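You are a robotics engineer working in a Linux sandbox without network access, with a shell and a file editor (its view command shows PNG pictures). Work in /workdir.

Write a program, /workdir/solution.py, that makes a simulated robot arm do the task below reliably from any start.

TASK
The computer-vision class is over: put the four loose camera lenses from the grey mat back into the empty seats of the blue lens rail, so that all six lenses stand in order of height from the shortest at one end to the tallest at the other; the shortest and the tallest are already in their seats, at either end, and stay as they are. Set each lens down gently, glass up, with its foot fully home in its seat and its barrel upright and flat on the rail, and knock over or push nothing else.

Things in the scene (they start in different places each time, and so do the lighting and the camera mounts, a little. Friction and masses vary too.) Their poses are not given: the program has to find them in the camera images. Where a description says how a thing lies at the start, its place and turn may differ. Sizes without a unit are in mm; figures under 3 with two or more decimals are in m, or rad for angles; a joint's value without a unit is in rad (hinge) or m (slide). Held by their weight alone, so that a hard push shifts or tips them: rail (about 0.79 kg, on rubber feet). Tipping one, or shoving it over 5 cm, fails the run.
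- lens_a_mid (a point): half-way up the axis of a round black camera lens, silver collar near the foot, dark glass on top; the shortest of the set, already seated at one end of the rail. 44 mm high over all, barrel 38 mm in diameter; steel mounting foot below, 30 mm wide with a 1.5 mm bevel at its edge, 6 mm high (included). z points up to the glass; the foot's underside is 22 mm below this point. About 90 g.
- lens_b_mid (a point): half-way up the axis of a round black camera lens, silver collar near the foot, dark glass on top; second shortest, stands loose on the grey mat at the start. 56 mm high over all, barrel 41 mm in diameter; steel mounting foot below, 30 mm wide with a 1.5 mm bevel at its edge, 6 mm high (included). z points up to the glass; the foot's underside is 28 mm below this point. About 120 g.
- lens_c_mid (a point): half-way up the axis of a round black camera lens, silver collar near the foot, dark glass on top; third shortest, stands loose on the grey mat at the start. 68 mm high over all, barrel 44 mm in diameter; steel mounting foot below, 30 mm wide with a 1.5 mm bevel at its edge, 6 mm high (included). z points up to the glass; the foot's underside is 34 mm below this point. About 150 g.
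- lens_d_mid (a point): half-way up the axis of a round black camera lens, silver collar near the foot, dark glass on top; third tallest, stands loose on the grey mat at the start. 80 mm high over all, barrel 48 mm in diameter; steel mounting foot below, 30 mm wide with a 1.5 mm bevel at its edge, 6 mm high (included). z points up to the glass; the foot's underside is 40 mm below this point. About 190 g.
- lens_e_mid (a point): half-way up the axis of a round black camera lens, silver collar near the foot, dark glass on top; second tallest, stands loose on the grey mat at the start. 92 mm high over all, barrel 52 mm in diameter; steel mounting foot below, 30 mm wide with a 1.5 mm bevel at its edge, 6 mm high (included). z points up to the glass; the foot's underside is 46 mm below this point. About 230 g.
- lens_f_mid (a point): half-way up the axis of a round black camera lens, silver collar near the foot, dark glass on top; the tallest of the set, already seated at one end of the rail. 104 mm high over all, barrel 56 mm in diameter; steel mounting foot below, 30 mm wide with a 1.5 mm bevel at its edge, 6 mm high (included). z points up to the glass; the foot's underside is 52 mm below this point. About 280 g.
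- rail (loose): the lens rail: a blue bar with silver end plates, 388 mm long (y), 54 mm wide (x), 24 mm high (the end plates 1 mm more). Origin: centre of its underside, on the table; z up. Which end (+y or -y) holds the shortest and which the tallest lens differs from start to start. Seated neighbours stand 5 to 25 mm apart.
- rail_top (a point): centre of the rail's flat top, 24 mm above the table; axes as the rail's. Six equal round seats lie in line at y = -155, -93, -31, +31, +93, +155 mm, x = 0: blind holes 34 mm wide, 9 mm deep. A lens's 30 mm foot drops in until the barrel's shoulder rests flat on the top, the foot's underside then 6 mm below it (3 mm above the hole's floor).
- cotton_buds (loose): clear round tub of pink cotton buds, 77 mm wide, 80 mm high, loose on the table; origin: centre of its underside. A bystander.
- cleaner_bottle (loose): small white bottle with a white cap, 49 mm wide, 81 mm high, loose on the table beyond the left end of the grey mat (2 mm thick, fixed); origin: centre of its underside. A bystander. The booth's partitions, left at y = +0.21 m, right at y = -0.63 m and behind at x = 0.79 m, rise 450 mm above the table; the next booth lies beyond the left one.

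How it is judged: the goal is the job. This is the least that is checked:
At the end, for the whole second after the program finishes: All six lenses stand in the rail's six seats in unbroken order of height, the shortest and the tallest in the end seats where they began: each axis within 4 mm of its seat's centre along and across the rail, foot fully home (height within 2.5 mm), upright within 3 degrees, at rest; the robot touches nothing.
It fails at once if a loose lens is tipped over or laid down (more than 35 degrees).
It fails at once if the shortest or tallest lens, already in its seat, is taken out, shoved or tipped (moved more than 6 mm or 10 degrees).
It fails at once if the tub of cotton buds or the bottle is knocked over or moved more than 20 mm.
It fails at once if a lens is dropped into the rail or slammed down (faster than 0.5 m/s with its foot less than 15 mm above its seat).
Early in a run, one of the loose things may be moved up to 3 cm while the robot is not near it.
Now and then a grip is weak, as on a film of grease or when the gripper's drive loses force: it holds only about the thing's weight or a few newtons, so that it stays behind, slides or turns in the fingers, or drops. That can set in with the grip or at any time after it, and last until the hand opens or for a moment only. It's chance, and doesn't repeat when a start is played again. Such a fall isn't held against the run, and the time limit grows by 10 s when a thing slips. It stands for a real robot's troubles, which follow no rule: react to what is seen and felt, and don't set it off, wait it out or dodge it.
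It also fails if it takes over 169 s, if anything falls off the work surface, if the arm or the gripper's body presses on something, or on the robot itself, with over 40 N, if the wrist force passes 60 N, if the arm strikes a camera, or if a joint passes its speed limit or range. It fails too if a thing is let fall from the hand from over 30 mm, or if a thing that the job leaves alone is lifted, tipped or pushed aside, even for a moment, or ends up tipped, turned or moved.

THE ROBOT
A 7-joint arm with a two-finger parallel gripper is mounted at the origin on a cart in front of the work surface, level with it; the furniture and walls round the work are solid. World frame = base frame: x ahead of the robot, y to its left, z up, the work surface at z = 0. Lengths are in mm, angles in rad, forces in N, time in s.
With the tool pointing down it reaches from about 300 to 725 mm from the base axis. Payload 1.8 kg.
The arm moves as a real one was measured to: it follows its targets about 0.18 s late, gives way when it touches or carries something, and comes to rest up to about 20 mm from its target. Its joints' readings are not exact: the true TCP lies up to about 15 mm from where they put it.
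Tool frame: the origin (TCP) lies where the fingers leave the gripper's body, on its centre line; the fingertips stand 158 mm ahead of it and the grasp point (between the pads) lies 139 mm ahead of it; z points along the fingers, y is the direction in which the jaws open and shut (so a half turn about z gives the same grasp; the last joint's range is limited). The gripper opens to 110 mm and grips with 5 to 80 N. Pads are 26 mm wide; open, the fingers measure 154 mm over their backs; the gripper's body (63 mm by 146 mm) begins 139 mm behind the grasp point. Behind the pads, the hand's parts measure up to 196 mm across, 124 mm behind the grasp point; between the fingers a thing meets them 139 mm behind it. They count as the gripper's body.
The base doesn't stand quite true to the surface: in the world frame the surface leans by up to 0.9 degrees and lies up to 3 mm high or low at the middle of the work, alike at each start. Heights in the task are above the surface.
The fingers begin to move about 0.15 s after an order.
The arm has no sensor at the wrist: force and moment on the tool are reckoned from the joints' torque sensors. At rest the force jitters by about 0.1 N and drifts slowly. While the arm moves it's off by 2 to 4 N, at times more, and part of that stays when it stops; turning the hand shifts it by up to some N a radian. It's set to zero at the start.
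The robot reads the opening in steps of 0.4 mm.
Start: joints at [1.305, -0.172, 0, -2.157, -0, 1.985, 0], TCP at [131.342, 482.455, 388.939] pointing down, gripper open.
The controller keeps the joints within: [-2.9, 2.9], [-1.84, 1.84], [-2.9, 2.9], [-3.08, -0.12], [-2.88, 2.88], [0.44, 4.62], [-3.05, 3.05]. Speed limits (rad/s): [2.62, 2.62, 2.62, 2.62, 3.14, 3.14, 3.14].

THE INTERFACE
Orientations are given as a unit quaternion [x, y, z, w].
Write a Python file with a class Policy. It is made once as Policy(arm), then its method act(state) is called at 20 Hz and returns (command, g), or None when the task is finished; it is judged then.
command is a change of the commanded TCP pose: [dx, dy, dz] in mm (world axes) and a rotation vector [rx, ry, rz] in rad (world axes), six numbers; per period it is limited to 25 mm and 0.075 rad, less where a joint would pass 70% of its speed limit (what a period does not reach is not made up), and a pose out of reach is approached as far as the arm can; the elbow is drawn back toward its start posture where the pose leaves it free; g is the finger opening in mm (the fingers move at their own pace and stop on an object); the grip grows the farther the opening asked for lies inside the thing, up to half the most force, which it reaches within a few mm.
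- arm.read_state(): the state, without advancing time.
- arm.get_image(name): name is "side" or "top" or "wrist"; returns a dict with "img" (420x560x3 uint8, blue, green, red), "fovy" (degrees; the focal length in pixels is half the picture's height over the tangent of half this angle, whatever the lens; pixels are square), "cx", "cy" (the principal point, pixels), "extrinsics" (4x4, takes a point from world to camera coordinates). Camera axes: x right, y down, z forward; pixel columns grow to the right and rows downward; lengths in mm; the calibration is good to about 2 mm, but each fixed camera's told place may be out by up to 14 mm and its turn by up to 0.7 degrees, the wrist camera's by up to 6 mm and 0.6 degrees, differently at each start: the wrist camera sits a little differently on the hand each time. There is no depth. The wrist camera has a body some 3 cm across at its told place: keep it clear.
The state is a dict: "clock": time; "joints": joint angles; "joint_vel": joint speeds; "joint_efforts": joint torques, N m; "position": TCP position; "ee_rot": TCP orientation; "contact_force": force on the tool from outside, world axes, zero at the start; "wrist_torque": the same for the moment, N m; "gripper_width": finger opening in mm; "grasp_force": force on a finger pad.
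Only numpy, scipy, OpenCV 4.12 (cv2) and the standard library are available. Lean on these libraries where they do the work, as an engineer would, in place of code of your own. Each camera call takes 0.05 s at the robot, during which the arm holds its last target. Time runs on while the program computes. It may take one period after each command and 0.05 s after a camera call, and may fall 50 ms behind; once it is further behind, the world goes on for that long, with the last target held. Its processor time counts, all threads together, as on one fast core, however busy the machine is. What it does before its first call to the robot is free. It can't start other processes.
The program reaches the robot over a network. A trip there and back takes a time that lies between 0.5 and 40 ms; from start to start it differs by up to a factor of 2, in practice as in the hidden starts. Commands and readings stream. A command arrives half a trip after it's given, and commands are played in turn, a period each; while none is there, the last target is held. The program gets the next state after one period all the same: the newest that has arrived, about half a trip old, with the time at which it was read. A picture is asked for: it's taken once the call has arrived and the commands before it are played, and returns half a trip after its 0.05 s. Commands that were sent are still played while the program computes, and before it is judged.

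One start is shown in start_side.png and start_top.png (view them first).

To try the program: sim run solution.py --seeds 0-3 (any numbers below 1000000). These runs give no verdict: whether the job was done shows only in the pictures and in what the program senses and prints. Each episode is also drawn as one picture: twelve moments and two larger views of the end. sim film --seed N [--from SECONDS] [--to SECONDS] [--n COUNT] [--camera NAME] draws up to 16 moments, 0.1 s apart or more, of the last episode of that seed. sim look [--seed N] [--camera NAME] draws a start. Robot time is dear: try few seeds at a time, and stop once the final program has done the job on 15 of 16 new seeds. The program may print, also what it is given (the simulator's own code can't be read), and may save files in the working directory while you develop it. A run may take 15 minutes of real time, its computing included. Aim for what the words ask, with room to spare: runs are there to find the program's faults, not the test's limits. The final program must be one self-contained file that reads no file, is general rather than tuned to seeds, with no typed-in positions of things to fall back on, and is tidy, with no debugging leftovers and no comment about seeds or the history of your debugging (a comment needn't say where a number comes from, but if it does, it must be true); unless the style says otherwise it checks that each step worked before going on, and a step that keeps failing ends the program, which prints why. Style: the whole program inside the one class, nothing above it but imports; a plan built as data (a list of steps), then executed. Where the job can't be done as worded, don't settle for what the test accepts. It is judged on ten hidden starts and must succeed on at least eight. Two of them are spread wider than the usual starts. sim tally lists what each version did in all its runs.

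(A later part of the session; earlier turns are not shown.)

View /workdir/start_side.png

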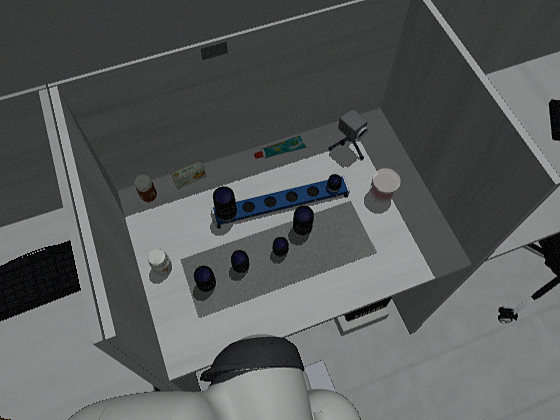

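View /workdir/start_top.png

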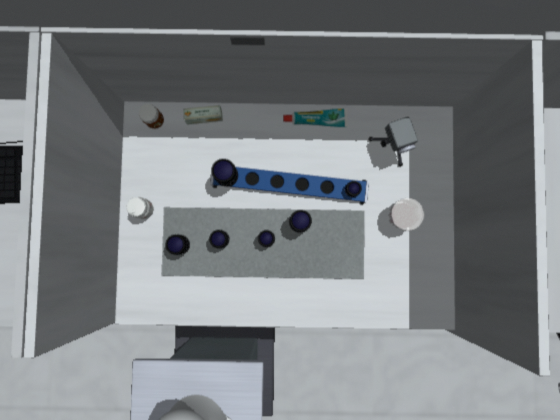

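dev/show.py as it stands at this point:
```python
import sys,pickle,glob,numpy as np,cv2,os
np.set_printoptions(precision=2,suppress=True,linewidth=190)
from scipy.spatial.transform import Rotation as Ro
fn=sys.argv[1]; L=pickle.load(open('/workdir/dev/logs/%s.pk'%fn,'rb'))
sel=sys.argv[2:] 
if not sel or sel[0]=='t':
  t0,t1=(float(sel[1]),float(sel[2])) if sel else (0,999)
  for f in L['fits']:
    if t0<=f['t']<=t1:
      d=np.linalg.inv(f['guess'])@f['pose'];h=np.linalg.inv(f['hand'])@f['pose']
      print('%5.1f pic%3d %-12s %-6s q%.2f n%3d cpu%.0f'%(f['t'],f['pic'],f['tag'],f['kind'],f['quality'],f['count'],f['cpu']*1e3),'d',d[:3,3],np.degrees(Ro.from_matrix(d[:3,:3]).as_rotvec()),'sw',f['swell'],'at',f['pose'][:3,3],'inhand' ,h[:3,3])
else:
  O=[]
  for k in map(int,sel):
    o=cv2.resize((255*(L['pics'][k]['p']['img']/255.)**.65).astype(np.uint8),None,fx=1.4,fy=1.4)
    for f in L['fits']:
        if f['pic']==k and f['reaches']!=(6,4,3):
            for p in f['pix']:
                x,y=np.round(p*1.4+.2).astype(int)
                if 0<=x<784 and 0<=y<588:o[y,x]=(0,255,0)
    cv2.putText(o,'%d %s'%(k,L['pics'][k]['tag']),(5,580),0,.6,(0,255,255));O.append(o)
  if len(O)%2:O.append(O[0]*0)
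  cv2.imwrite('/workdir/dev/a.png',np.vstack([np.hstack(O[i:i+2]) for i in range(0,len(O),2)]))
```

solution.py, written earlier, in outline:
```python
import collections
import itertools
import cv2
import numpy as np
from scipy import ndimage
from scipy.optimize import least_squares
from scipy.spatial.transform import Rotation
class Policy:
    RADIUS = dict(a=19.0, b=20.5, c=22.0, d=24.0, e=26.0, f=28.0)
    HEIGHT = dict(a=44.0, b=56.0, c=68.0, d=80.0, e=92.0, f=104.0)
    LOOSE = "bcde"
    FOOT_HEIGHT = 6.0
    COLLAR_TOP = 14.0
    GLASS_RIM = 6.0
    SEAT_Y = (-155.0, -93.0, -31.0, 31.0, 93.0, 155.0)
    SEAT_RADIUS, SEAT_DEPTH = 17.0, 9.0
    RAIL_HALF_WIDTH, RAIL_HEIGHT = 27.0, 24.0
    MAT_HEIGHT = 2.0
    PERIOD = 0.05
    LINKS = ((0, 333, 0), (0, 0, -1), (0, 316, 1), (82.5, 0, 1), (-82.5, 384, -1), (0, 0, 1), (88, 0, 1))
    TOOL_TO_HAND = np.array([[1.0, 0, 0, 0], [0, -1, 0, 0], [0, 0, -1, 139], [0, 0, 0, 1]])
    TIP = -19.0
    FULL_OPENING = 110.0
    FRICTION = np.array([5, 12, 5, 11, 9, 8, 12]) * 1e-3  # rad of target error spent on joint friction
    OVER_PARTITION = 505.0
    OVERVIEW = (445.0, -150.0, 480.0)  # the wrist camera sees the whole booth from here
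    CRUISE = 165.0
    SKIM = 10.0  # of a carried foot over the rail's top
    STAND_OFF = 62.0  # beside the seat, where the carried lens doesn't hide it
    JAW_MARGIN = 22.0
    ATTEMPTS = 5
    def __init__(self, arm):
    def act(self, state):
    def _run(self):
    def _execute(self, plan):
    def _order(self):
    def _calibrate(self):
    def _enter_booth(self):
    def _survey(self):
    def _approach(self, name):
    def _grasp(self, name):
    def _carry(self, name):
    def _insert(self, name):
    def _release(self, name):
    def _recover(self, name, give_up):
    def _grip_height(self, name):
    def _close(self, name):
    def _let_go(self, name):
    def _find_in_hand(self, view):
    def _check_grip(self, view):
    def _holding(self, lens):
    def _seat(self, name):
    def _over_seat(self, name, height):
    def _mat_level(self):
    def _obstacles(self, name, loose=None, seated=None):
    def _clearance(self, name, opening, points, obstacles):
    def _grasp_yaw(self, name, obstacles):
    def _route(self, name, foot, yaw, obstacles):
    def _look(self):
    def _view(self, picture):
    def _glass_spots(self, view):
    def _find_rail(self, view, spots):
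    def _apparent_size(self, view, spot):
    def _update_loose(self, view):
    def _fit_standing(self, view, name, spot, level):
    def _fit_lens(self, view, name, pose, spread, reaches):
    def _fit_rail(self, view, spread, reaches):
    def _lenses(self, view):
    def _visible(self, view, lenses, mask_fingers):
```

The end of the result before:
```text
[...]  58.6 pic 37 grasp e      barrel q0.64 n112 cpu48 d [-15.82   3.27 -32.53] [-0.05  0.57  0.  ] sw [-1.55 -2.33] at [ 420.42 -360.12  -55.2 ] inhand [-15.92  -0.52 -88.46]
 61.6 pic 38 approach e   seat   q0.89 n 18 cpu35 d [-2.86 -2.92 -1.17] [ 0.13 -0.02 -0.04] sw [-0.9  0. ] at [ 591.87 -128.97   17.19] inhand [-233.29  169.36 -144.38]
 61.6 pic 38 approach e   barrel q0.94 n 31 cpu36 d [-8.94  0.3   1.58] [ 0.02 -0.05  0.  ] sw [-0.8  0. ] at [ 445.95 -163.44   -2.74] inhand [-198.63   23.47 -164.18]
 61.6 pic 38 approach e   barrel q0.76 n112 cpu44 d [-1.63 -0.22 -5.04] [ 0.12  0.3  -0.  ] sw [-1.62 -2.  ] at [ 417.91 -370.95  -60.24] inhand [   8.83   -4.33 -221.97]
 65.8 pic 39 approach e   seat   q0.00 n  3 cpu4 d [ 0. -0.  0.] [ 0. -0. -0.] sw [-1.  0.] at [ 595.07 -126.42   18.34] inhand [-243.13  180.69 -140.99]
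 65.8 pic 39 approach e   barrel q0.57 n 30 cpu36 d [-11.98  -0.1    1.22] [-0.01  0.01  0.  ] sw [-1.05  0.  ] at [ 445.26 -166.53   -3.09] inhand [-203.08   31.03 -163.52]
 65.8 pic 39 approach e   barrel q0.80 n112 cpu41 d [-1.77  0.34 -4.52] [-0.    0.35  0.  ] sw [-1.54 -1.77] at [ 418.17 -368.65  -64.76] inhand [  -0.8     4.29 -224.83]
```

```bash
cd /workdir; python3 dev/show.py 2208538 1 2 4 15 22 30
cat > dev/tr.py <<'E'
import sys,pickle,numpy as np
sys.path.insert(0,'/workdir');from solution import Policy as P
np.set_printoptions(precision=1,suppress=True,linewidth=200,floatmode='fixed')
L=pickle.load(open('/workdir/dev/logs/%s.pk'%sys.argv[1],'rb'));p=P(None)
for st,g,e,tr,o,tag in L['st'][::int(sys.argv[4]) if len(sys.argv)>4 else 2]:
    if float(sys.argv[2])<=st['clock']<=float(sys.argv[3]):
        p.state=st;h=p._hand();k=[1,1,1,57,57,57]
        print('%.2f %-10s'%(st['clock'],tag),h[:3,3],'err',p._twist(e,h)*k,'togo',(g-h)[:3,3],'F',st['contact_force'],'w %.1f/%.0f gf %.1f'%(st['gripper_width'],o,st['grasp_force']),np.round(tr*1e3).astype(int))
E
python3 dev/tr.py 2208538 8.5 24.5 3; python3 dev/tr.py 2208538 31.5 34.5 2
```

View /workdir/dev/a.png

```text
8.51 approach e [ 423.4 -264.6  241.6] err [ -3.7  -0.7 -10.2   0.2   0.6  -0.2] togo [  0.3 -21.2 -33.6] F [-3.5 -0.1 -0.7] w 110.0/110 gf 0.0 [  2 -21   5 -19   7  12   6]
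8.66 approach e [ 420.1 -278.8  216.0] err [-4.8 -1.1 -8.3  0.1  0.6 -0.3] togo [  2.0 -17.2 -28.3] F [-3.1  0.3 -0.2] w 110.0/110 gf 0.0 [  2 -22   5 -18   7  11   6]
8.81 approach e [ 417.6 -289.3  194.9] err [-5.5  0.0 -6.2  0.1  0.5 -0.3] togo [  3.3 -13.9 -21.7] F [-2.2 -1.5  0.7] w 110.0/110 gf 0.0 [  3 -23   6 -16   8   9   5]
8.96 approach e [ 416.6 -297.4  178.2] err [-5.1  0.9 -4.9  0.1  0.5 -0.3] togo [  3.7  -9.8 -13.0] F [-3.9  1.4 -2.2] w 110.0/110 gf 0.0 [  3 -23   6 -14   9   8   4]
9.11 approach e [ 420.3 -305.5  170.4] err [-0.5 -1.4 -0.9 -0.3 -0.1 -0.2] togo [-0.1 -2.4 -6.7] F [-3.9  1.2 -0.1] w 110.0/110 gf 0.0 [  3 -22   6 -10  11   5   2]
9.26 approach e [ 421.8 -305.7  167.9] err [ 1.4  1.2  2.1 -0.3 -0.2  0.6] togo [-1.6 -2.3 -4.2] F [-4.2 -0.8 -1.8] w 110.0/110 gf 0.0 [  3 -20   5  -8  13   3   1]
9.41 approach e [ 422.8 -304.0  167.5] err [ 2.6  3.7  3.2 -0.2 -0.2  0.8] togo [-2.7 -4.0 -3.8] F [-3.8 -0.0  0.2] w 110.0/110 gf 0.0 [  1 -16   3  -7  14   2   4]
9.56 approach e [ 419.8 -307.3  165.7] err [-0.4  0.6  1.9 -0.2 -0.0 -0.2] togo [ 0.4 -0.7 -2.1] F [-4.9 -0.9  0.9] w 110.0/110 gf 0.0 [  0 -13   2  -6  16   3   1]
9.78 grasp e    [ 417.8 -308.6  163.3] err [-2.5 -0.9 -0.4 -0.0  0.2 -0.3] togo [4.5 6.5 0.4] F [-4.3  0.1  0.8] w 110.0/74 gf 0.0 [  1 -12   3  -5  17   3   0]
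9.93 grasp e    [ 423.0 -301.5  163.4] err [ 1.7  3.4 -0.3  0.0  0.1  0.4] togo [-0.3  0.4 -1.3] F [-4.7 -0.7 -2.0] w 87.7/74 gf 0.0 [  0 -11   2  -5  18   4  -2]
10.07 grasp e    [ 425.6 -296.8  162.8] err [ 3.3  5.3 -0.2  0.1  0.2  0.7] togo [-2.9 -4.2 -8.8] F [-2.6  1.0 -0.3] w 74.5/74 gf 0.0 [ -2 -12   0  -5  18   5  -2]
10.22 grasp e    [ 418.3 -300.9  156.7] err [-4.3  0.5 -1.4  0.3  0.6 -0.1] togo [  4.4  -0.2 -16.6] F [-3.0 -0.2  0.6] w 74.1/74 gf 0.0 [ -2 -12   0  -6  18   7  -2]
10.38 grasp e    [ 416.5 -303.4  146.2] err [-6.2 -2.3 -1.5  0.3  0.5 -0.6] togo [  6.2   2.4 -24.0] F [-4.5 -1.3  0.2] w 74.1/74 gf 0.0 [ -1 -12   1  -5  18   9  -2]
10.53 grasp e    [ 422.5 -296.9  131.1] err [-0.2  4.2 -1.4  0.2  0.2  0.2] togo [  0.2  -4.1 -28.5] F [-4.0  0.4  0.8] w 74.1/74 gf 0.0 [ -1 -12   1  -5  18  10  -3]
10.68 grasp e    [ 424.4 -294.3  112.1] err [ 1.6  6.7 -2.1  0.2  0.2  0.3] togo [ -1.6  -6.7 -28.3] F [-1.7  3.6  1.3] w 74.1/74 gf 0.0 [ -2 -12   0  -4  18  10  -4]
10.82 grasp e    [ 419.1 -301.3   92.3] err [-3.7 -0.3 -3.1  0.1  0.3 -0.7] togo [  3.7   0.3 -23.8] F [-4.9 -1.3 -0.5] w 74.1/74 gf 0.0 [ -3 -13  -1  -3  18  10  -6]
10.97 grasp e    [ 416.9 -304.4   74.6] err [-5.8 -3.3 -3.7  0.0  0.4 -0.8] togo [  5.8   3.3 -16.4] F [-3.8 -1.4  0.4] w 74.1/74 gf 0.0 [ -2 -14   1  -2  19   9  -8]
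11.12 grasp e    [ 422.3 -298.1   61.6] err [-0.5  2.9 -3.7  0.1  0.4 -0.1] togo [ 0.5 -2.9 -6.9] F [-3.7  1.4  0.8] w 74.1/74 gf 0.0 [ -2 -16   1  -1  21   8 -11]
11.28 grasp e    [ 427.4 -297.7   57.1] err [ 4.7  3.4 -0.9 -0.2 -0.2  0.1] togo [-4.7 -3.4 -2.4] F [-3.0  2.2  0.8] w 74.1/74 gf 0.0 [ -5 -18  -1  -1  22   6 -15]
11.43 grasp e    [ 425.9 -305.6   60.5] err [ 3.1 -4.5  4.9 -0.5 -0.6 -0.6] togo [-3.1  4.5 -5.8] F [-4.7  0.6  0.8] w 74.1/74 gf 0.0 [ -6 -17  -1  -3  23   4 -20]
11.57 grasp e    [ 421.2 -307.6   58.6] err [-1.6 -6.5  3.6 -0.3 -0.4 -0.5] togo [ 1.6  6.5 -3.9] F [-4.2 -0.0 -0.9] w 74.1/74 gf 0.0 [ -4 -14   2  -4  23   3 -20]
11.72 grasp e    [ 420.2 -298.6   52.3] err [-2.6  2.5 -2.5  0.2  0.2  0.3] togo [ 2.6 -2.5  2.4] F [-2.7 -0.2 -0.1] w 74.1/74 gf 0.0 [ -2 -13   2  -2  23   2 -18]
11.88 grasp e    [ 424.7 -297.0   53.7] err [ 1.9  4.1 -1.0  0.1  0.0  0.7] togo [-1.9 -4.1  1.0] F [-3.1  0.8  0.5] w 74.1/74 gf 0.0 [ -4 -13   1   0  22   2 -15]
12.03 grasp e    [ 428.6 -305.4   59.5] err [ 5.8 -4.3  4.7 -0.4 -0.6  0.1] togo [-5.8  4.3 -4.7] F [-1.1 -0.7  0.6] w 74.1/74 gf 0.0 [ -4 -14   0  -3  21   1 -13]
12.18 grasp e    [ 423.8 -306.7   57.5] err [ 1.1 -5.6  2.7 -0.2 -0.4 -0.3] togo [-1.1  5.6 -2.7] F [-2.9  0.2 -0.9] w 74.1/74 gf 0.0 [ -2 -14   1  -7  20   1 -11]
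12.32 grasp e    [ 420.6 -300.2   53.1] err [-2.1  0.8 -1.6  0.2  0.1  0.1] togo [ 2.1 -0.8  1.6] F [-2.9 -0.8 -0.5] w 74.1/74 gf 0.0 [ -1 -14   1  -7  18   1  -8]
12.47 grasp e    [ 423.1 -297.6   53.5] err [ 0.3  3.5 -1.3  0.2  0.0  0.4] togo [-0.3 -3.5  1.3] F [-3.4  0.6 -0.6] w 74.1/74 gf 0.0 [ -1 -14   0  -4  16   0  -5]
12.62 grasp e    [ 426.7 -301.5   57.0] err [ 4.0 -0.4  2.3 -0.1 -0.4  0.1] togo [-4.0  0.4 -2.3] F [-4.2 -0.2  0.2] w 74.1/74 gf 0.0 [ -1 -14  -1  -6  14   0  -4]
12.84 grasp e    [ 422.7 -301.5   54.8] err [-0.1 -0.6  0.2  0.1 -0.1 -0.2] togo [ 1.0  2.5 -3.3] F [-5.1 -0.8  1.2] w 74.1/74 gf 0.0 [ -1 -14  -1  -7  13  -1  -2]
12.99 grasp e    [ 419.2 -297.0   50.5] err [-4.0  3.0 -2.5  0.5  0.3  0.0] togo [ 4.9 -1.0 -0.7] F [-3.8  0.5  0.5] w 74.1/74 gf 0.0 [  0 -13  -1  -4  11   0  -1]
13.14 grasp e    [ 422.4 -295.4   49.8] err [-1.4  3.2 -1.0  0.3  0.1  0.2] togo [ 1.6 -2.6  0.0] F [-4.7  0.5 -0.4] w 74.1/74 gf 0.0 [  0 -13  -2  -2   8   2   2]
13.29 grasp e    [ 428.5 -300.1   54.1] err [ 4.5 -1.9  4.0 -0.3 -0.6 -0.0] togo [-4.5  2.1 -4.3] F [-3.1  1.0  0.8] w 74.1/74 gf 0.0 [  0 -11  -2  -2   7   1   3]
13.44 grasp e    [ 426.7 -298.9   52.2] err [ 2.6 -0.9  2.3 -0.1 -0.4 -0.1] togo [-2.6  0.9 -2.4] F [-3.9 -0.3  0.8] w 74.1/74 gf 0.0 [  0 -10  -3  -4   5   0   3]
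13.59 grasp e    [ 420.7 -295.0   45.9] err [-3.4  3.0 -3.9  0.3  0.3 -0.0] togo [ 3.4 -3.0  3.9] F [-4.2  0.8 -1.5] w 74.1/74 gf 0.0 [  0 -10  -3  -2   4  -1   4]
13.74 grasp e    [ 424.0 -297.4   48.5] err [-0.1  0.6 -1.3  0.1  0.0  0.0] togo [ 0.1 -0.6  1.3] F [-3.1  0.7 -2.3] w 74.1/74 gf 0.0 [  0 -11  -3   0   4  -2   4]
13.89 grasp e    [ 430.4 -302.2   54.6] err [ 6.3 -4.2  4.8 -0.4 -0.7 -0.0] togo [-6.3  4.2 -4.8] F [-1.8 -0.3  0.8] w 74.1/74 gf 0.0 [  0 -12  -3  -4   3  -3   4]
14.04 grasp e    [ 426.5 -300.0   51.7] err [ 2.4 -2.0  2.0 -0.2 -0.3 -0.1] togo [-2.4  2.0 -2.0] F [-3.3  0.8 -0.6] w 74.1/74 gf 0.0 [  0 -12  -3  -7   2  -3   5]
14.19 grasp e    [ 420.3 -295.8   46.8] err [-3.8  2.2 -3.0  0.2  0.3 -0.0] togo [ 3.8 -2.2  3.0] F [-2.6  0.4 -0.4] w 74.1/74 gf 0.0 [  1 -12  -3  -5   2  -4   5]
14.34 grasp e    [ 422.6 -297.2   48.6] err [-1.5  0.8 -1.2  0.1  0.1  0.0] togo [ 1.5 -0.8  1.2] F [-3.0  1.7 -0.9] w 74.1/74 gf 0.0 [  1 -11  -3  -2   2  -5   6]
14.49 grasp e    [ 427.3 -300.2   52.3] err [ 3.3 -2.2  2.6 -0.2 -0.4  0.0] togo [-3.3  2.2 -2.6] F [-2.1  0.1  0.2] w 74.1/42 gf 0.0 [  1 -11  -3  -3   1  -6   6]
14.64 grasp e    [ 425.6 -299.1   50.9] err [ 1.5 -1.1  1.1 -0.1 -0.2  0.0] togo [-1.5  1.1 -1.1] F [-1.5  0.6  0.2] w 74.1/42 gf 0.0 [  1 -11  -3  -5   1  -7   7]
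14.79 grasp e    [ 421.9 -296.9   48.2] err [-2.2  1.1 -1.6  0.1  0.2  0.0] togo [ 2.2 -1.1  1.6] F [-3.0  1.1 -0.3] w 49.5/42 gf 40.0 [  1 -11  -3  -3   1  -7   7]
14.94 grasp e    [ 422.5 -297.1   48.6] err [-1.6  0.9 -1.2  0.1  0.1  0.1] togo [ 1.6 -0.9  1.2] F [-2.9  1.0 -4.0] w 49.5/42 gf 40.0 [  2 -11  -3  -1   1  -8   8]
15.09 grasp e    [ 423.9 -297.6   49.5] err [-0.2  0.4 -0.3  0.0 -0.0  0.1] togo [ 0.2 -0.4  0.3] F [-4.4  2.3 -3.1] w 49.5/42 gf 40.0 [  2 -11  -3   0   1  -9   9]
15.31 carry e    [ 423.8 -298.0   49.6] err [-0.3  0.0 -0.2  0.0 -0.0  0.0] togo [ 0.3 -0.1  1.1] F [-4.1  2.2 -3.2] w 49.5/42 gf 40.0 [  2 -10  -3   0   1  -9   9]
15.46 carry e    [ 424.1 -298.6   50.0] err [ 0.0 -0.5 -0.2 -0.0 -0.1 -0.0] togo [-0.0  0.3  5.4] F [-4.7  2.3 -2.4] w 49.5/42 gf 40.0 [  2 -10  -3   1   0 -10  10]
15.67 carry e    [ 429.7 -303.3   55.4] err [ 5.6 -5.1  0.7 -0.7 -0.7 -0.1] togo [-5.6  4.7  7.6] F [-3.6  1.4 -2.6] w 49.5/42 gf 40.0 [  2 -11  -3   0   1 -12   9]
15.82 carry e    [ 429.1 -304.6   59.5] err [ 5.0 -6.2  0.2 -0.8 -0.6 -0.3] togo [-5.0  5.6 12.4] F [-4.8  2.2 -3.9] w 49.5/42 gf 40.0 [  2 -13  -3  -2   2 -15   8]
16.02 carry e    [ 426.5 -304.3   69.1] err [ 2.4 -5.5  0.4 -0.9 -0.1 -0.4] togo [-2.4  5.0 11.1] F [-4.2  0.8 -1.3] w 49.5/42 gf 40.0 [  1 -15  -2  -4   5 -17   5]
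16.24 carry e    [ 426.2 -302.9   80.4] err [ 2.1 -3.7  2.4 -0.8 -0.1 -0.6] togo [-2.1  3.3  5.6] F [-2.0 -0.6 -3.4] w 49.5/42 gf 40.0 [  0 -15  -1  -5   8 -19   2]
16.39 carry e    [ 425.8 -303.0   86.0] err [ 1.7 -3.5  2.8 -0.8 -0.1 -0.6] togo [-1.7  3.3  2.1] F [-3.0  0.0 -4.0] w 49.5/42 gf 40.0 [ -1 -14   0  -6  11 -21  -2]
16.61 carry e    [ 419.4 -299.0   85.2] err [-4.7  0.7 -1.9 -0.0  0.7 -0.5] togo [5.7 0.1 2.8] F [-4.5  1.3 -1.9] w 49.5/42 gf 40.0 [ -1 -14   0  -5  16 -21  -6]
16.76 carry e    [ 419.1 -295.6   83.3] err [-5.3  3.8 -4.5  0.3  1.0 -0.3] togo [10.8  0.7  4.8] F [-4.6 -1.6 -3.6] w 49.5/42 gf 40.0 [ -2 -14   1  -3  18 -18  -9]
16.98 carry e    [ 427.9 -290.1   86.3] err [-1.3  5.4 -1.8  0.4  0.4  0.5] togo [10.6  2.2  1.8] F [-3.1 -0.3 -3.2] w 49.5/42 gf 40.0 [ -3 -15   0  -2  18 -17 -10]
17.12 carry e    [ 431.8 -287.6   87.5] err [-2.5  3.7 -0.5  0.4  0.2  0.5] togo [18.2  9.1  0.5] F [-4.5 -0.2 -3.6] w 49.5/42 gf 40.0 [ -3 -14   0  -1  18 -16  -8]
17.33 carry e    [ 441.8 -279.1   87.9] err [-4.0  2.8 -0.2  0.3  0.1  0.5] togo [21.5 11.6  0.2] F [-4.9  0.7 -1.9] w 49.5/42 gf 40.0 [ -3 -12   0   1  17 -15  -6]
17.54 carry e    [ 458.1 -265.6   87.1] err [-2.2  4.5 -1.0  0.3  0.1  0.3] togo [19.3  9.5  1.0] F [-4.0  1.1 -2.7] w 49.5/42 gf 40.0 [ -3 -11  -1   3  16 -15  -4]
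17.69 carry e    [ 469.9 -255.8   86.2] err [-1.0  5.5 -1.9  0.3 -0.0  0.4] togo [20.8 10.7  1.9] F [-3.2 -0.1 -1.9] w 49.5/42 gf 40.0 [ -3 -10  -1   4  15 -16  -3]
17.91 carry e    [ 486.9 -243.8   85.7] err [-0.2  4.2 -2.3  0.3 -0.2  0.3] togo [15.3  8.1  2.3] F [-3.4  0.6 -2.7] w 49.5/42 gf 40.0 [ -3  -9  -2   6  13 -17  -2]
18.06 carry e    [ 495.7 -237.4   85.8] err [-0.5  3.2 -2.3  0.3 -0.2  0.2] togo [15.1  8.8  2.3] F [-3.2 -0.1 -1.6] w 49.5/42 gf 40.0 [ -3  -9  -3   9  11 -19   0]
18.27 carry e    [ 507.3 -228.6   86.6] err [ 0.0  2.9 -1.5  0.2 -0.1  0.2] togo [8.3 3.9 1.5] F [-2.5  1.7 -1.0] w 49.5/42 gf 40.0 [ -3  -9  -4  10   9 -21   1]
18.49 carry e    [ 513.7 -225.2   86.7] err [-0.2  0.8 -1.4  0.1 -0.0 -0.0] togo [2.9 1.3 1.4] F [-4.3  1.5 -2.2] w 49.5/42 gf 40.0 [ -3  -9  -4  12   8 -22   3]
18.64 carry e    [ 516.0 -226.3   87.9] err [ 0.2 -1.8 -0.2  0.0 -0.2 -0.1] togo [0.5 2.4 0.2] F [-4.3  0.9 -2.9] w 49.5/42 gf 40.0 [ -2 -10  -4  12   6 -24   4]
18.79 carry e    [ 517.7 -227.0   89.4] err [ 1.3 -3.0  1.3 -0.0 -0.3 -0.1] togo [-1.1  3.1 -1.3] F [-3.3  1.0 -2.4] w 49.5/42 gf 40.0 [ -1 -10  -4  11   5 -25   6]
18.94 carry e    [ 515.2 -224.8   88.5] err [-1.3 -0.9  0.4  0.2  0.2 -0.1] togo [ 1.4  0.9 -0.4] F [-3.7  1.7 -2.7] w 49.5/42 gf 40.0 [  1 -10  -3  10   3 -24   8]
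19.09 insert e   [ 515.5 -223.2   88.3] err [-1.0  0.7  0.2  0.2  0.2 -0.0] togo [ 1.2 -0.7 -0.2] F [-4.0  1.7 -3.1] w 49.5/42 gf 40.0 [  1 -10  -3   9   2 -21   9]
19.30 insert e   [ 515.5 -223.1   88.3] err [-1.1  0.8  0.2  0.2  0.2  0.0] togo [ 3.1 -0.7 -0.2] F [-4.0  2.0 -3.0] w 49.5/42 gf 40.0 [  1 -10  -3   8   1 -18  10]
19.51 insert e   [ 516.8 -223.1   88.6] err [-1.7  0.7  0.6  0.2  0.2 -0.1] togo [ 6.1 -0.4 -0.6] F [-3.7  1.7 -3.3] w 49.5/42 gf 40.0 [  2 -10  -3   8   1 -16  10]
19.66 insert e   [ 519.4 -221.7   88.5] err [-1.6  1.9  0.4  0.1  0.1 -0.0] togo [ 9.6 -1.5 -0.4] F [-4.8  1.5 -2.8] w 49.5/42 gf 40.0 [  2  -9  -3   9   0 -15  10]
19.88 insert e   [ 526.6 -219.8   87.2] err [-1.2  3.4 -0.9  0.1  0.0  0.1] togo [10.1 -2.9  0.9] F [-4.0  0.9 -3.2] w 49.5/42 gf 40.0 [  1  -7  -4  11   0 -15  10]
20.02 insert e   [ 532.3 -220.6   86.7] err [-0.6  2.3 -1.4  0.0 -0.1  0.1] togo [13.0 -1.6  1.4] F [-3.6  1.0 -4.0] w 49.5/42 gf 40.0 [  1  -7  -4  13   0 -16  10]
20.24 insert e   [ 542.2 -221.9   87.2] err [ 0.2  0.5 -0.9 -0.1 -0.2  0.0] togo [11.9  0.2  0.9] F [-4.2  0.8 -4.1] w 49.5/42 gf 40.0 [  1  -6  -4  15   0 -18  10]
20.46 insert e   [ 552.4 -220.3   87.8] err [ 0.4  1.6 -0.3 -0.0 -0.1  0.1] togo [10.3 -1.0  0.3] F [-3.4  0.5 -2.6] w 49.5/42 gf 40.0 [  1  -6  -5  16   0 -20  10]
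20.61 insert e   [ 559.2 -219.5   87.6] err [ 0.5  2.0 -0.4  0.0 -0.1  0.1] togo [11.1 -1.3  0.5] F [-3.7  1.0 -3.2] w 49.5/42 gf 40.0 [  0  -5  -5  17  -1 -21  10]
20.82 insert e   [ 567.8 -220.7   87.6] err [-0.4  0.3 -0.5  0.0 -0.1 -0.0] togo [8.7 0.2 0.5] F [-3.8  0.0 -2.8] w 49.5/42 gf 40.0 [  0  -5  -5  18  -1 -22  10]
20.97 insert e   [ 573.0 -221.1   87.4] err [-0.2 -0.4 -0.7  0.0 -0.1 -0.0] togo [7.7 0.9 0.7] F [-3.8  0.8 -2.9] w 49.5/42 gf 40.0 [  0  -5  -5  19  -1 -23  10]
21.18 insert e   [ 579.7 -219.9   87.4] err [ 0.8  0.5 -0.7  0.1 -0.1 -0.0] togo [ 2.9 -0.3  0.7] F [-4.1  1.7 -2.8] w 49.5/42 gf 40.0 [  0  -5  -5  19  -2 -24  10]
21.39 recover e  [ 583.0 -222.4   88.6] err [ 1.5 -2.2  1.2 -0.1 -0.2 -0.1] togo [-1.5  2.2 -1.2] F [-3.4  0.9 -3.4] w 49.5/42 gf 40.0 [  1  -6  -5  18  -2 -24  10]
21.54 recover e/low [ 583.2 -224.3   89.4] err [ 1.7 -4.1  2.0 -0.2 -0.2 -0.2] togo [-1.7  4.0 -2.7] F [-3.5  0.8 -2.7] w 49.5/42 gf 40.0 [  1  -7  -4  15  -2 -24  10]
21.76 recover e/low [ 581.9 -221.3   87.7] err [ 0.3 -1.0  0.7 -0.1  0.1 -0.0] togo [-0.2  0.8 -3.0] F [-3.0  0.3 -1.4] w 49.5/42 gf 40.0 [  1  -8  -4  12  -1 -22  10]
21.91 recover e/low [ 579.1 -219.1   81.5] err [-2.5  1.3 -4.2  0.2  0.7  0.1] togo [ 2.7 -1.6  1.1] F [-3.0 -1.1 -2.8] w 49.5/42 gf 40.0 [  1 -10  -4  11   0 -19   9]
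22.06 recover e/low [ 577.6 -220.4   79.0] err [-4.2  0.2 -4.8  0.3  0.9 -0.1] togo [ 4.3 -0.5  1.5] F [-2.1 -1.3 -3.8] w 49.5/42 gf 40.0 [  1 -14  -3   9   1 -16   9]
22.21 recover e/low [ 579.7 -222.2   81.9] err [-2.1 -1.5  0.2  0.1  0.5 -0.1] togo [ 2.3  1.2 -3.5] F [-3.2  1.5 -1.5] w 49.5/42 gf 40.0 [  1 -16  -2   7   1 -12   8]
22.36 recover e/low [ 580.0 -220.7   81.5] err [-1.9  0.2  1.9  0.2  0.5 -0.0] togo [ 2.1 -0.5 -5.2] F [-3.0  0.8 -1.8] w 49.5/42 gf 40.0 [  2 -16  -2   4   2  -8   8]
22.51 recover e/low [ 577.8 -218.3   76.4] err [-4.2  2.7 -1.2  0.4  0.9  0.1] togo [ 4.4 -3.0 -2.2] F [-4.2 -0.4 -3.0] w 49.5/42 gf 40.0 [  1 -16  -2   2   2  -3   8]
22.66 recover e/low [ 577.3 -219.8   71.2] err [-4.9  1.5 -4.3  0.4  1.0 -0.0] togo [ 5.1 -1.8  0.9] F [-4.3  0.0 -3.4] w 49.5/42 gf 40.0 [  1 -18  -2   1   2   1   8]
22.81 recover e/low [ 581.1 -223.1   71.7] err [-1.2 -1.6 -1.8  0.0  0.2 -0.2] togo [ 1.4  1.3 -1.6] F [-3.8  0.8 -1.8] w 49.5/42 gf 40.0 [  1 -21  -2   0   3   3   7]
22.96 recover e/low [ 583.7 -222.6   72.3] err [ 1.3 -1.0  0.9 -0.1 -0.2 -0.1] togo [-1.1  0.7 -4.3] F [-3.7  1.1 -2.1] w 49.5/42 gf 40.0 [  2 -21  -1  -1   3   2   7]
23.11 recover e/low [ 584.0 -220.7   71.3] err [ 1.5  1.1  2.0 -0.0 -0.1  0.1] togo [-1.3 -1.4 -5.4] F [-4.1  0.7 -1.2] w 49.5/42 gf 40.0 [  1 -20  -1  -2   3   3   7]
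23.26 recover e/low [ 582.1 -221.6   67.9] err [-0.5  0.4  0.7  0.1  0.2 -0.0] togo [ 0.7 -0.7 -4.0] F [-4.1  1.5 -1.1] w 49.5/42 gf 40.0 [  1 -20  -2  -2   3   4   7]
23.41 recover e/low [ 581.5 -221.4   65.5] err [-1.3  0.7  0.4  0.1  0.3 -0.0] togo [ 1.5 -1.0 -3.7] F [-4.6  1.4 -1.3] w 49.5/42 gf 40.0 [  1 -20  -2  -3   3   7   7]
23.56 recover e/low [ 581.5 -221.4   65.1] err [-1.4  0.9  2.1  0.2  0.3 -0.0] togo [ 1.6 -1.2 -5.4] F [-6.0  1.6  4.1] w 49.5/42 gf 40.0 [  1 -19  -2  -4   3  11   6]
23.71 recover e/low [ 581.5 -221.4   65.1] err [ 0.0 -0.0  0.0 -0.0 -0.0  0.0] togo [-0.0  0.0 -0.0] F [-6.4  1.8  3.8] w 49.5/42 gf 40.0 [  1 -20  -2  -2   3   4   7]
23.86 recover e/low [ 581.8 -221.6   65.6] err [ 0.3 -0.2  0.5 -0.0 -0.0 -0.0] togo [-0.3  0.2 -0.5] F [-5.1  0.5 -0.6] w 49.5/74 gf 40.0 [  1 -20  -2  -2   3   3   7]
24.01 recover e/low [ 582.2 -221.9   66.1] err [ 0.7 -0.5  1.0 -0.1 -0.1 -0.0] togo [-0.7  0.5 -1.0] F [-4.5  1.0  1.0] w 67.7/74 gf 0.0 [  1 -20  -2  -3   3   3   7]
24.16 recover e/low [ 583.1 -222.7   67.6] err [ 1.6 -1.3  2.5 -0.1 -0.2 -0.0] togo [-1.6  1.3 -2.5] F [-3.8  0.9  1.6] w 73.7/74 gf 0.0 [  1 -19  -1  -4   3   3   7]
24.31 recover e/low [ 583.1 -222.5   67.6] err [ 1.6 -1.1  2.5 -0.1 -0.3 -0.0] togo [-1.6  1.1  0.1] F [-3.7  0.5  1.3] w 74.1/74 gf 0.0 [  1 -18  -1  -5   3   3   7]
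24.46 recover e/low [ 583.9 -222.4   68.7] err [ 2.4 -1.0  2.6 -0.2 -0.4  0.0] togo [-2.4  1.0 11.9] F [-3.9  0.7 -0.2] w 74.1/74 gf 0.0 [  1 -17  -1  -5   3   3   7]
31.58 grasp e    [ 579.4 -221.6   65.1] err [-2.1  0.2 -1.4 -0.0  0.3  0.0] togo [ 2.1 -0.2  1.4] F [-3.0  1.1 -1.2] w 74.1/42 gf 0.0 [ -3 -12   1  -5   5  -3 -13]
31.68 grasp e    [ 582.6 -222.8   67.9] err [ 1.1 -1.1  1.3 -0.2 -0.1  0.0] togo [-1.1  1.1 -1.3] F [-3.8  0.8  0.9] w 74.1/42 gf 0.0 [ -3 -12   2  -6   6  -3 -13]
31.78 grasp e    [ 583.7 -223.3   69.0] err [ 2.2 -1.5  2.5 -0.2 -0.2  0.0] togo [-2.2  1.5 -2.5] F [-8.1  1.8  3.3] w 52.5/42 gf 1.4 [ -3 -12   2  -7   7  -2 -13]
31.88 grasp e    [ 583.0 -223.1   68.7] err [ 1.5 -1.3  2.2 -0.2 -0.1  0.0] togo [-1.5  1.3 -2.2] F [-4.3  2.1  4.9] w 49.5/42 gf 40.0 [ -3 -12   2  -9   7  -1 -13]
31.98 grasp e    [ 583.0 -223.1   68.7] err [ 1.5 -1.3  2.2 -0.2 -0.1  0.0] togo [-1.5  1.3 -2.2] F [-3.8  2.0  3.6] w 49.1/42 gf 40.6 [ -3 -12   2 -10   8  -1 -14]
32.08 grasp e    [ 582.7 -222.9   68.4] err [ 1.2 -1.2  1.9 -0.1 -0.1  0.0] togo [-1.2  1.2 -1.9] F [-1.1  1.3  1.3] w 49.9/42 gf 16.5 [ -3 -11   3 -12   9   0 -14]
32.18 grasp e    [ 582.7 -222.9   68.4] err [ 1.2 -1.1  1.9 -0.1 -0.1  0.0] togo [-1.2  1.1 -1.9] F [-1.1  1.4  1.4] w 49.9/42 gf 16.3 [ -4 -11   3 -13   9   1 -14]
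32.43 carry e    [ 582.6 -222.9   68.4] err [ 1.1 -1.1  1.8 -0.1 -0.1  0.0] togo [-1.1  1.1 -1.6] F [-1.0  1.3  1.4] w 49.9/42 gf 16.3 [ -4 -11   3 -14  10   2 -15]
32.53 carry e    [ 582.7 -222.9   68.4] err [ 1.1 -1.1  1.8 -0.1 -0.1  0.0] togo [-1.1  1.1 -0.8] F [-1.0  1.2  1.4] w 49.9/42 gf 16.3 [ -4 -11   4 -16  11   3 -15]
32.63 carry e    [ 582.6 -222.9   68.4] err [ 1.1 -1.1  1.5 -0.2 -0.1  0.0] togo [-1.1  1.1  0.6] F [-1.0  1.2  1.5] w 49.9/42 gf 16.3 [ -4 -11   4 -17  11   3 -15]
32.80 carry e    [ 582.7 -222.9   68.5] err [ 1.2 -1.1  0.4 -0.2 -0.1  0.0] togo [-1.2  1.0  2.4] F [-1.5  1.5  0.5] w 49.9/42 gf 16.3 [ -4 -12   4 -18  12   3 -15]
32.90 carry e    [ 582.7 -223.0   68.6] err [ 1.2 -1.1 -0.3 -0.2 -0.1  0.0] togo [-1.2  0.9  4.7] F [-2.3  2.0 -0.8] w 49.9/42 gf 16.3 [ -5 -12   4 -18  13   3 -16]
33.07 carry e    [ 582.9 -223.0   69.1] err [ 1.4 -1.1 -2.3 -0.3 -0.1  0.1] togo [-1.4  0.9  7.0] F [-4.0  2.1 -1.0] w 49.9/42 gf 16.3 [ -5 -13   5 -19  14   1 -17]
33.17 carry e    [ 583.4 -223.1   70.2] err [ 1.8 -1.1 -3.1 -0.4 -0.2  0.1] togo [-1.8  0.9  9.3] F [-5.5  1.9 -2.4] w 49.9/42 gf 16.3 [ -6 -15   5 -19  15  -1 -17]
33.27 carry e    [ 583.8 -223.0   72.6] err [ 2.2 -0.9 -2.9 -0.4 -0.3  0.1] togo [-2.2  0.6 10.7] F [-5.2 -0.1 -2.1] w 49.9/42 gf 16.3 [ -6 -16   5 -18  16  -3 -18]
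33.43 carry e    [ 583.5 -222.8   79.8] err [ 1.9 -0.6 -0.3 -0.4 -0.5  0.1] togo [-1.9  0.3  7.7] F [-3.6  0.9 -2.9] w 49.9/42 gf 16.3 [ -7 -16   5 -17  17  -5 -19]
33.53 carry e    [ 583.4 -222.8   84.0] err [ 1.8 -0.4  1.3 -0.4 -0.5  0.1] togo [-1.7  0.1  8.1] F [-4.8  1.7 -3.1] w 49.9/42 gf 16.3 [ -7 -15   6 -15  18  -7 -19]
33.69 recover e  [ 583.3 -222.9   90.1] err [-0.1 -0.2  4.1  0.2  0.0 -0.0] togo [ 0.1  0.2 -4.1] F [-3.7 -0.2 -1.1] w 49.9/42 gf 16.3 [ -7 -14   6 -16  18  -6 -19]
33.79 recover e  [ 583.1 -223.1   91.6] err [-0.3 -0.3  5.6  0.2  0.0 -0.0] togo [ 0.3  0.3 -5.6] F [-1.6  0.5  2.6] w 49.9/42 gf 16.3 [ -6 -12   5 -18  17  -3 -18]
33.95 recover e  [ 580.3 -220.8   84.9] err [-3.1  2.0 -1.1  0.4  0.4  0.1] togo [ 3.1 -2.0  1.1] F [ 0.1 -2.4  1.5] w 49.9/74 gf 16.3 [ -6 -11   5 -18  16   0 -17]
34.05 recover e  [ 579.7 -219.6   80.1] err [-3.6  3.1 -5.9  0.4  0.6  0.2] togo [ 3.6 -3.1  5.9] F [ 0.2  0.4 -0.0] w 49.9/74 gf 16.3 [ -6 -12   4 -17  15   1 -16]
34.15 recover e  [ 581.0 -220.2   80.3] err [-2.4  2.5 -5.7  0.3  0.4  0.2] togo [ 2.4 -2.5  5.7] F [-2.9  0.3 -1.8] w 67.7/74 gf 0.0 [ -5 -14   4 -16  14   0 -15]
34.25 recover e  [ 584.1 -222.2   85.3] err [ 0.8  0.5 -0.7  0.1 -0.1  0.1] togo [-0.8 -0.5  0.7] F [-3.0 -0.2 -1.5] w 73.3/74 gf 0.0 [ -5 -15   3 -15  13   0 -14]
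34.35 recover e  [ 586.5 -223.9   90.7] err [ 3.1 -1.1  4.8 -0.1 -0.6  0.0] togo [-3.1  1.1 -4.8] F [-3.6  0.9 -0.6] w 74.1/74 gf 0.0 [ -5 -14   3 -16  12  -1 -13]
34.45 recover e  [ 586.1 -223.8   91.0] err [ 2.7 -1.0  5.1 -0.1 -0.6  0.0] togo [-2.7  1.0 -1.8] F [-2.2 -0.0  0.5] w 74.1/74 gf 0.0 [ -4 -12   3 -17  11  -1 -12]
```

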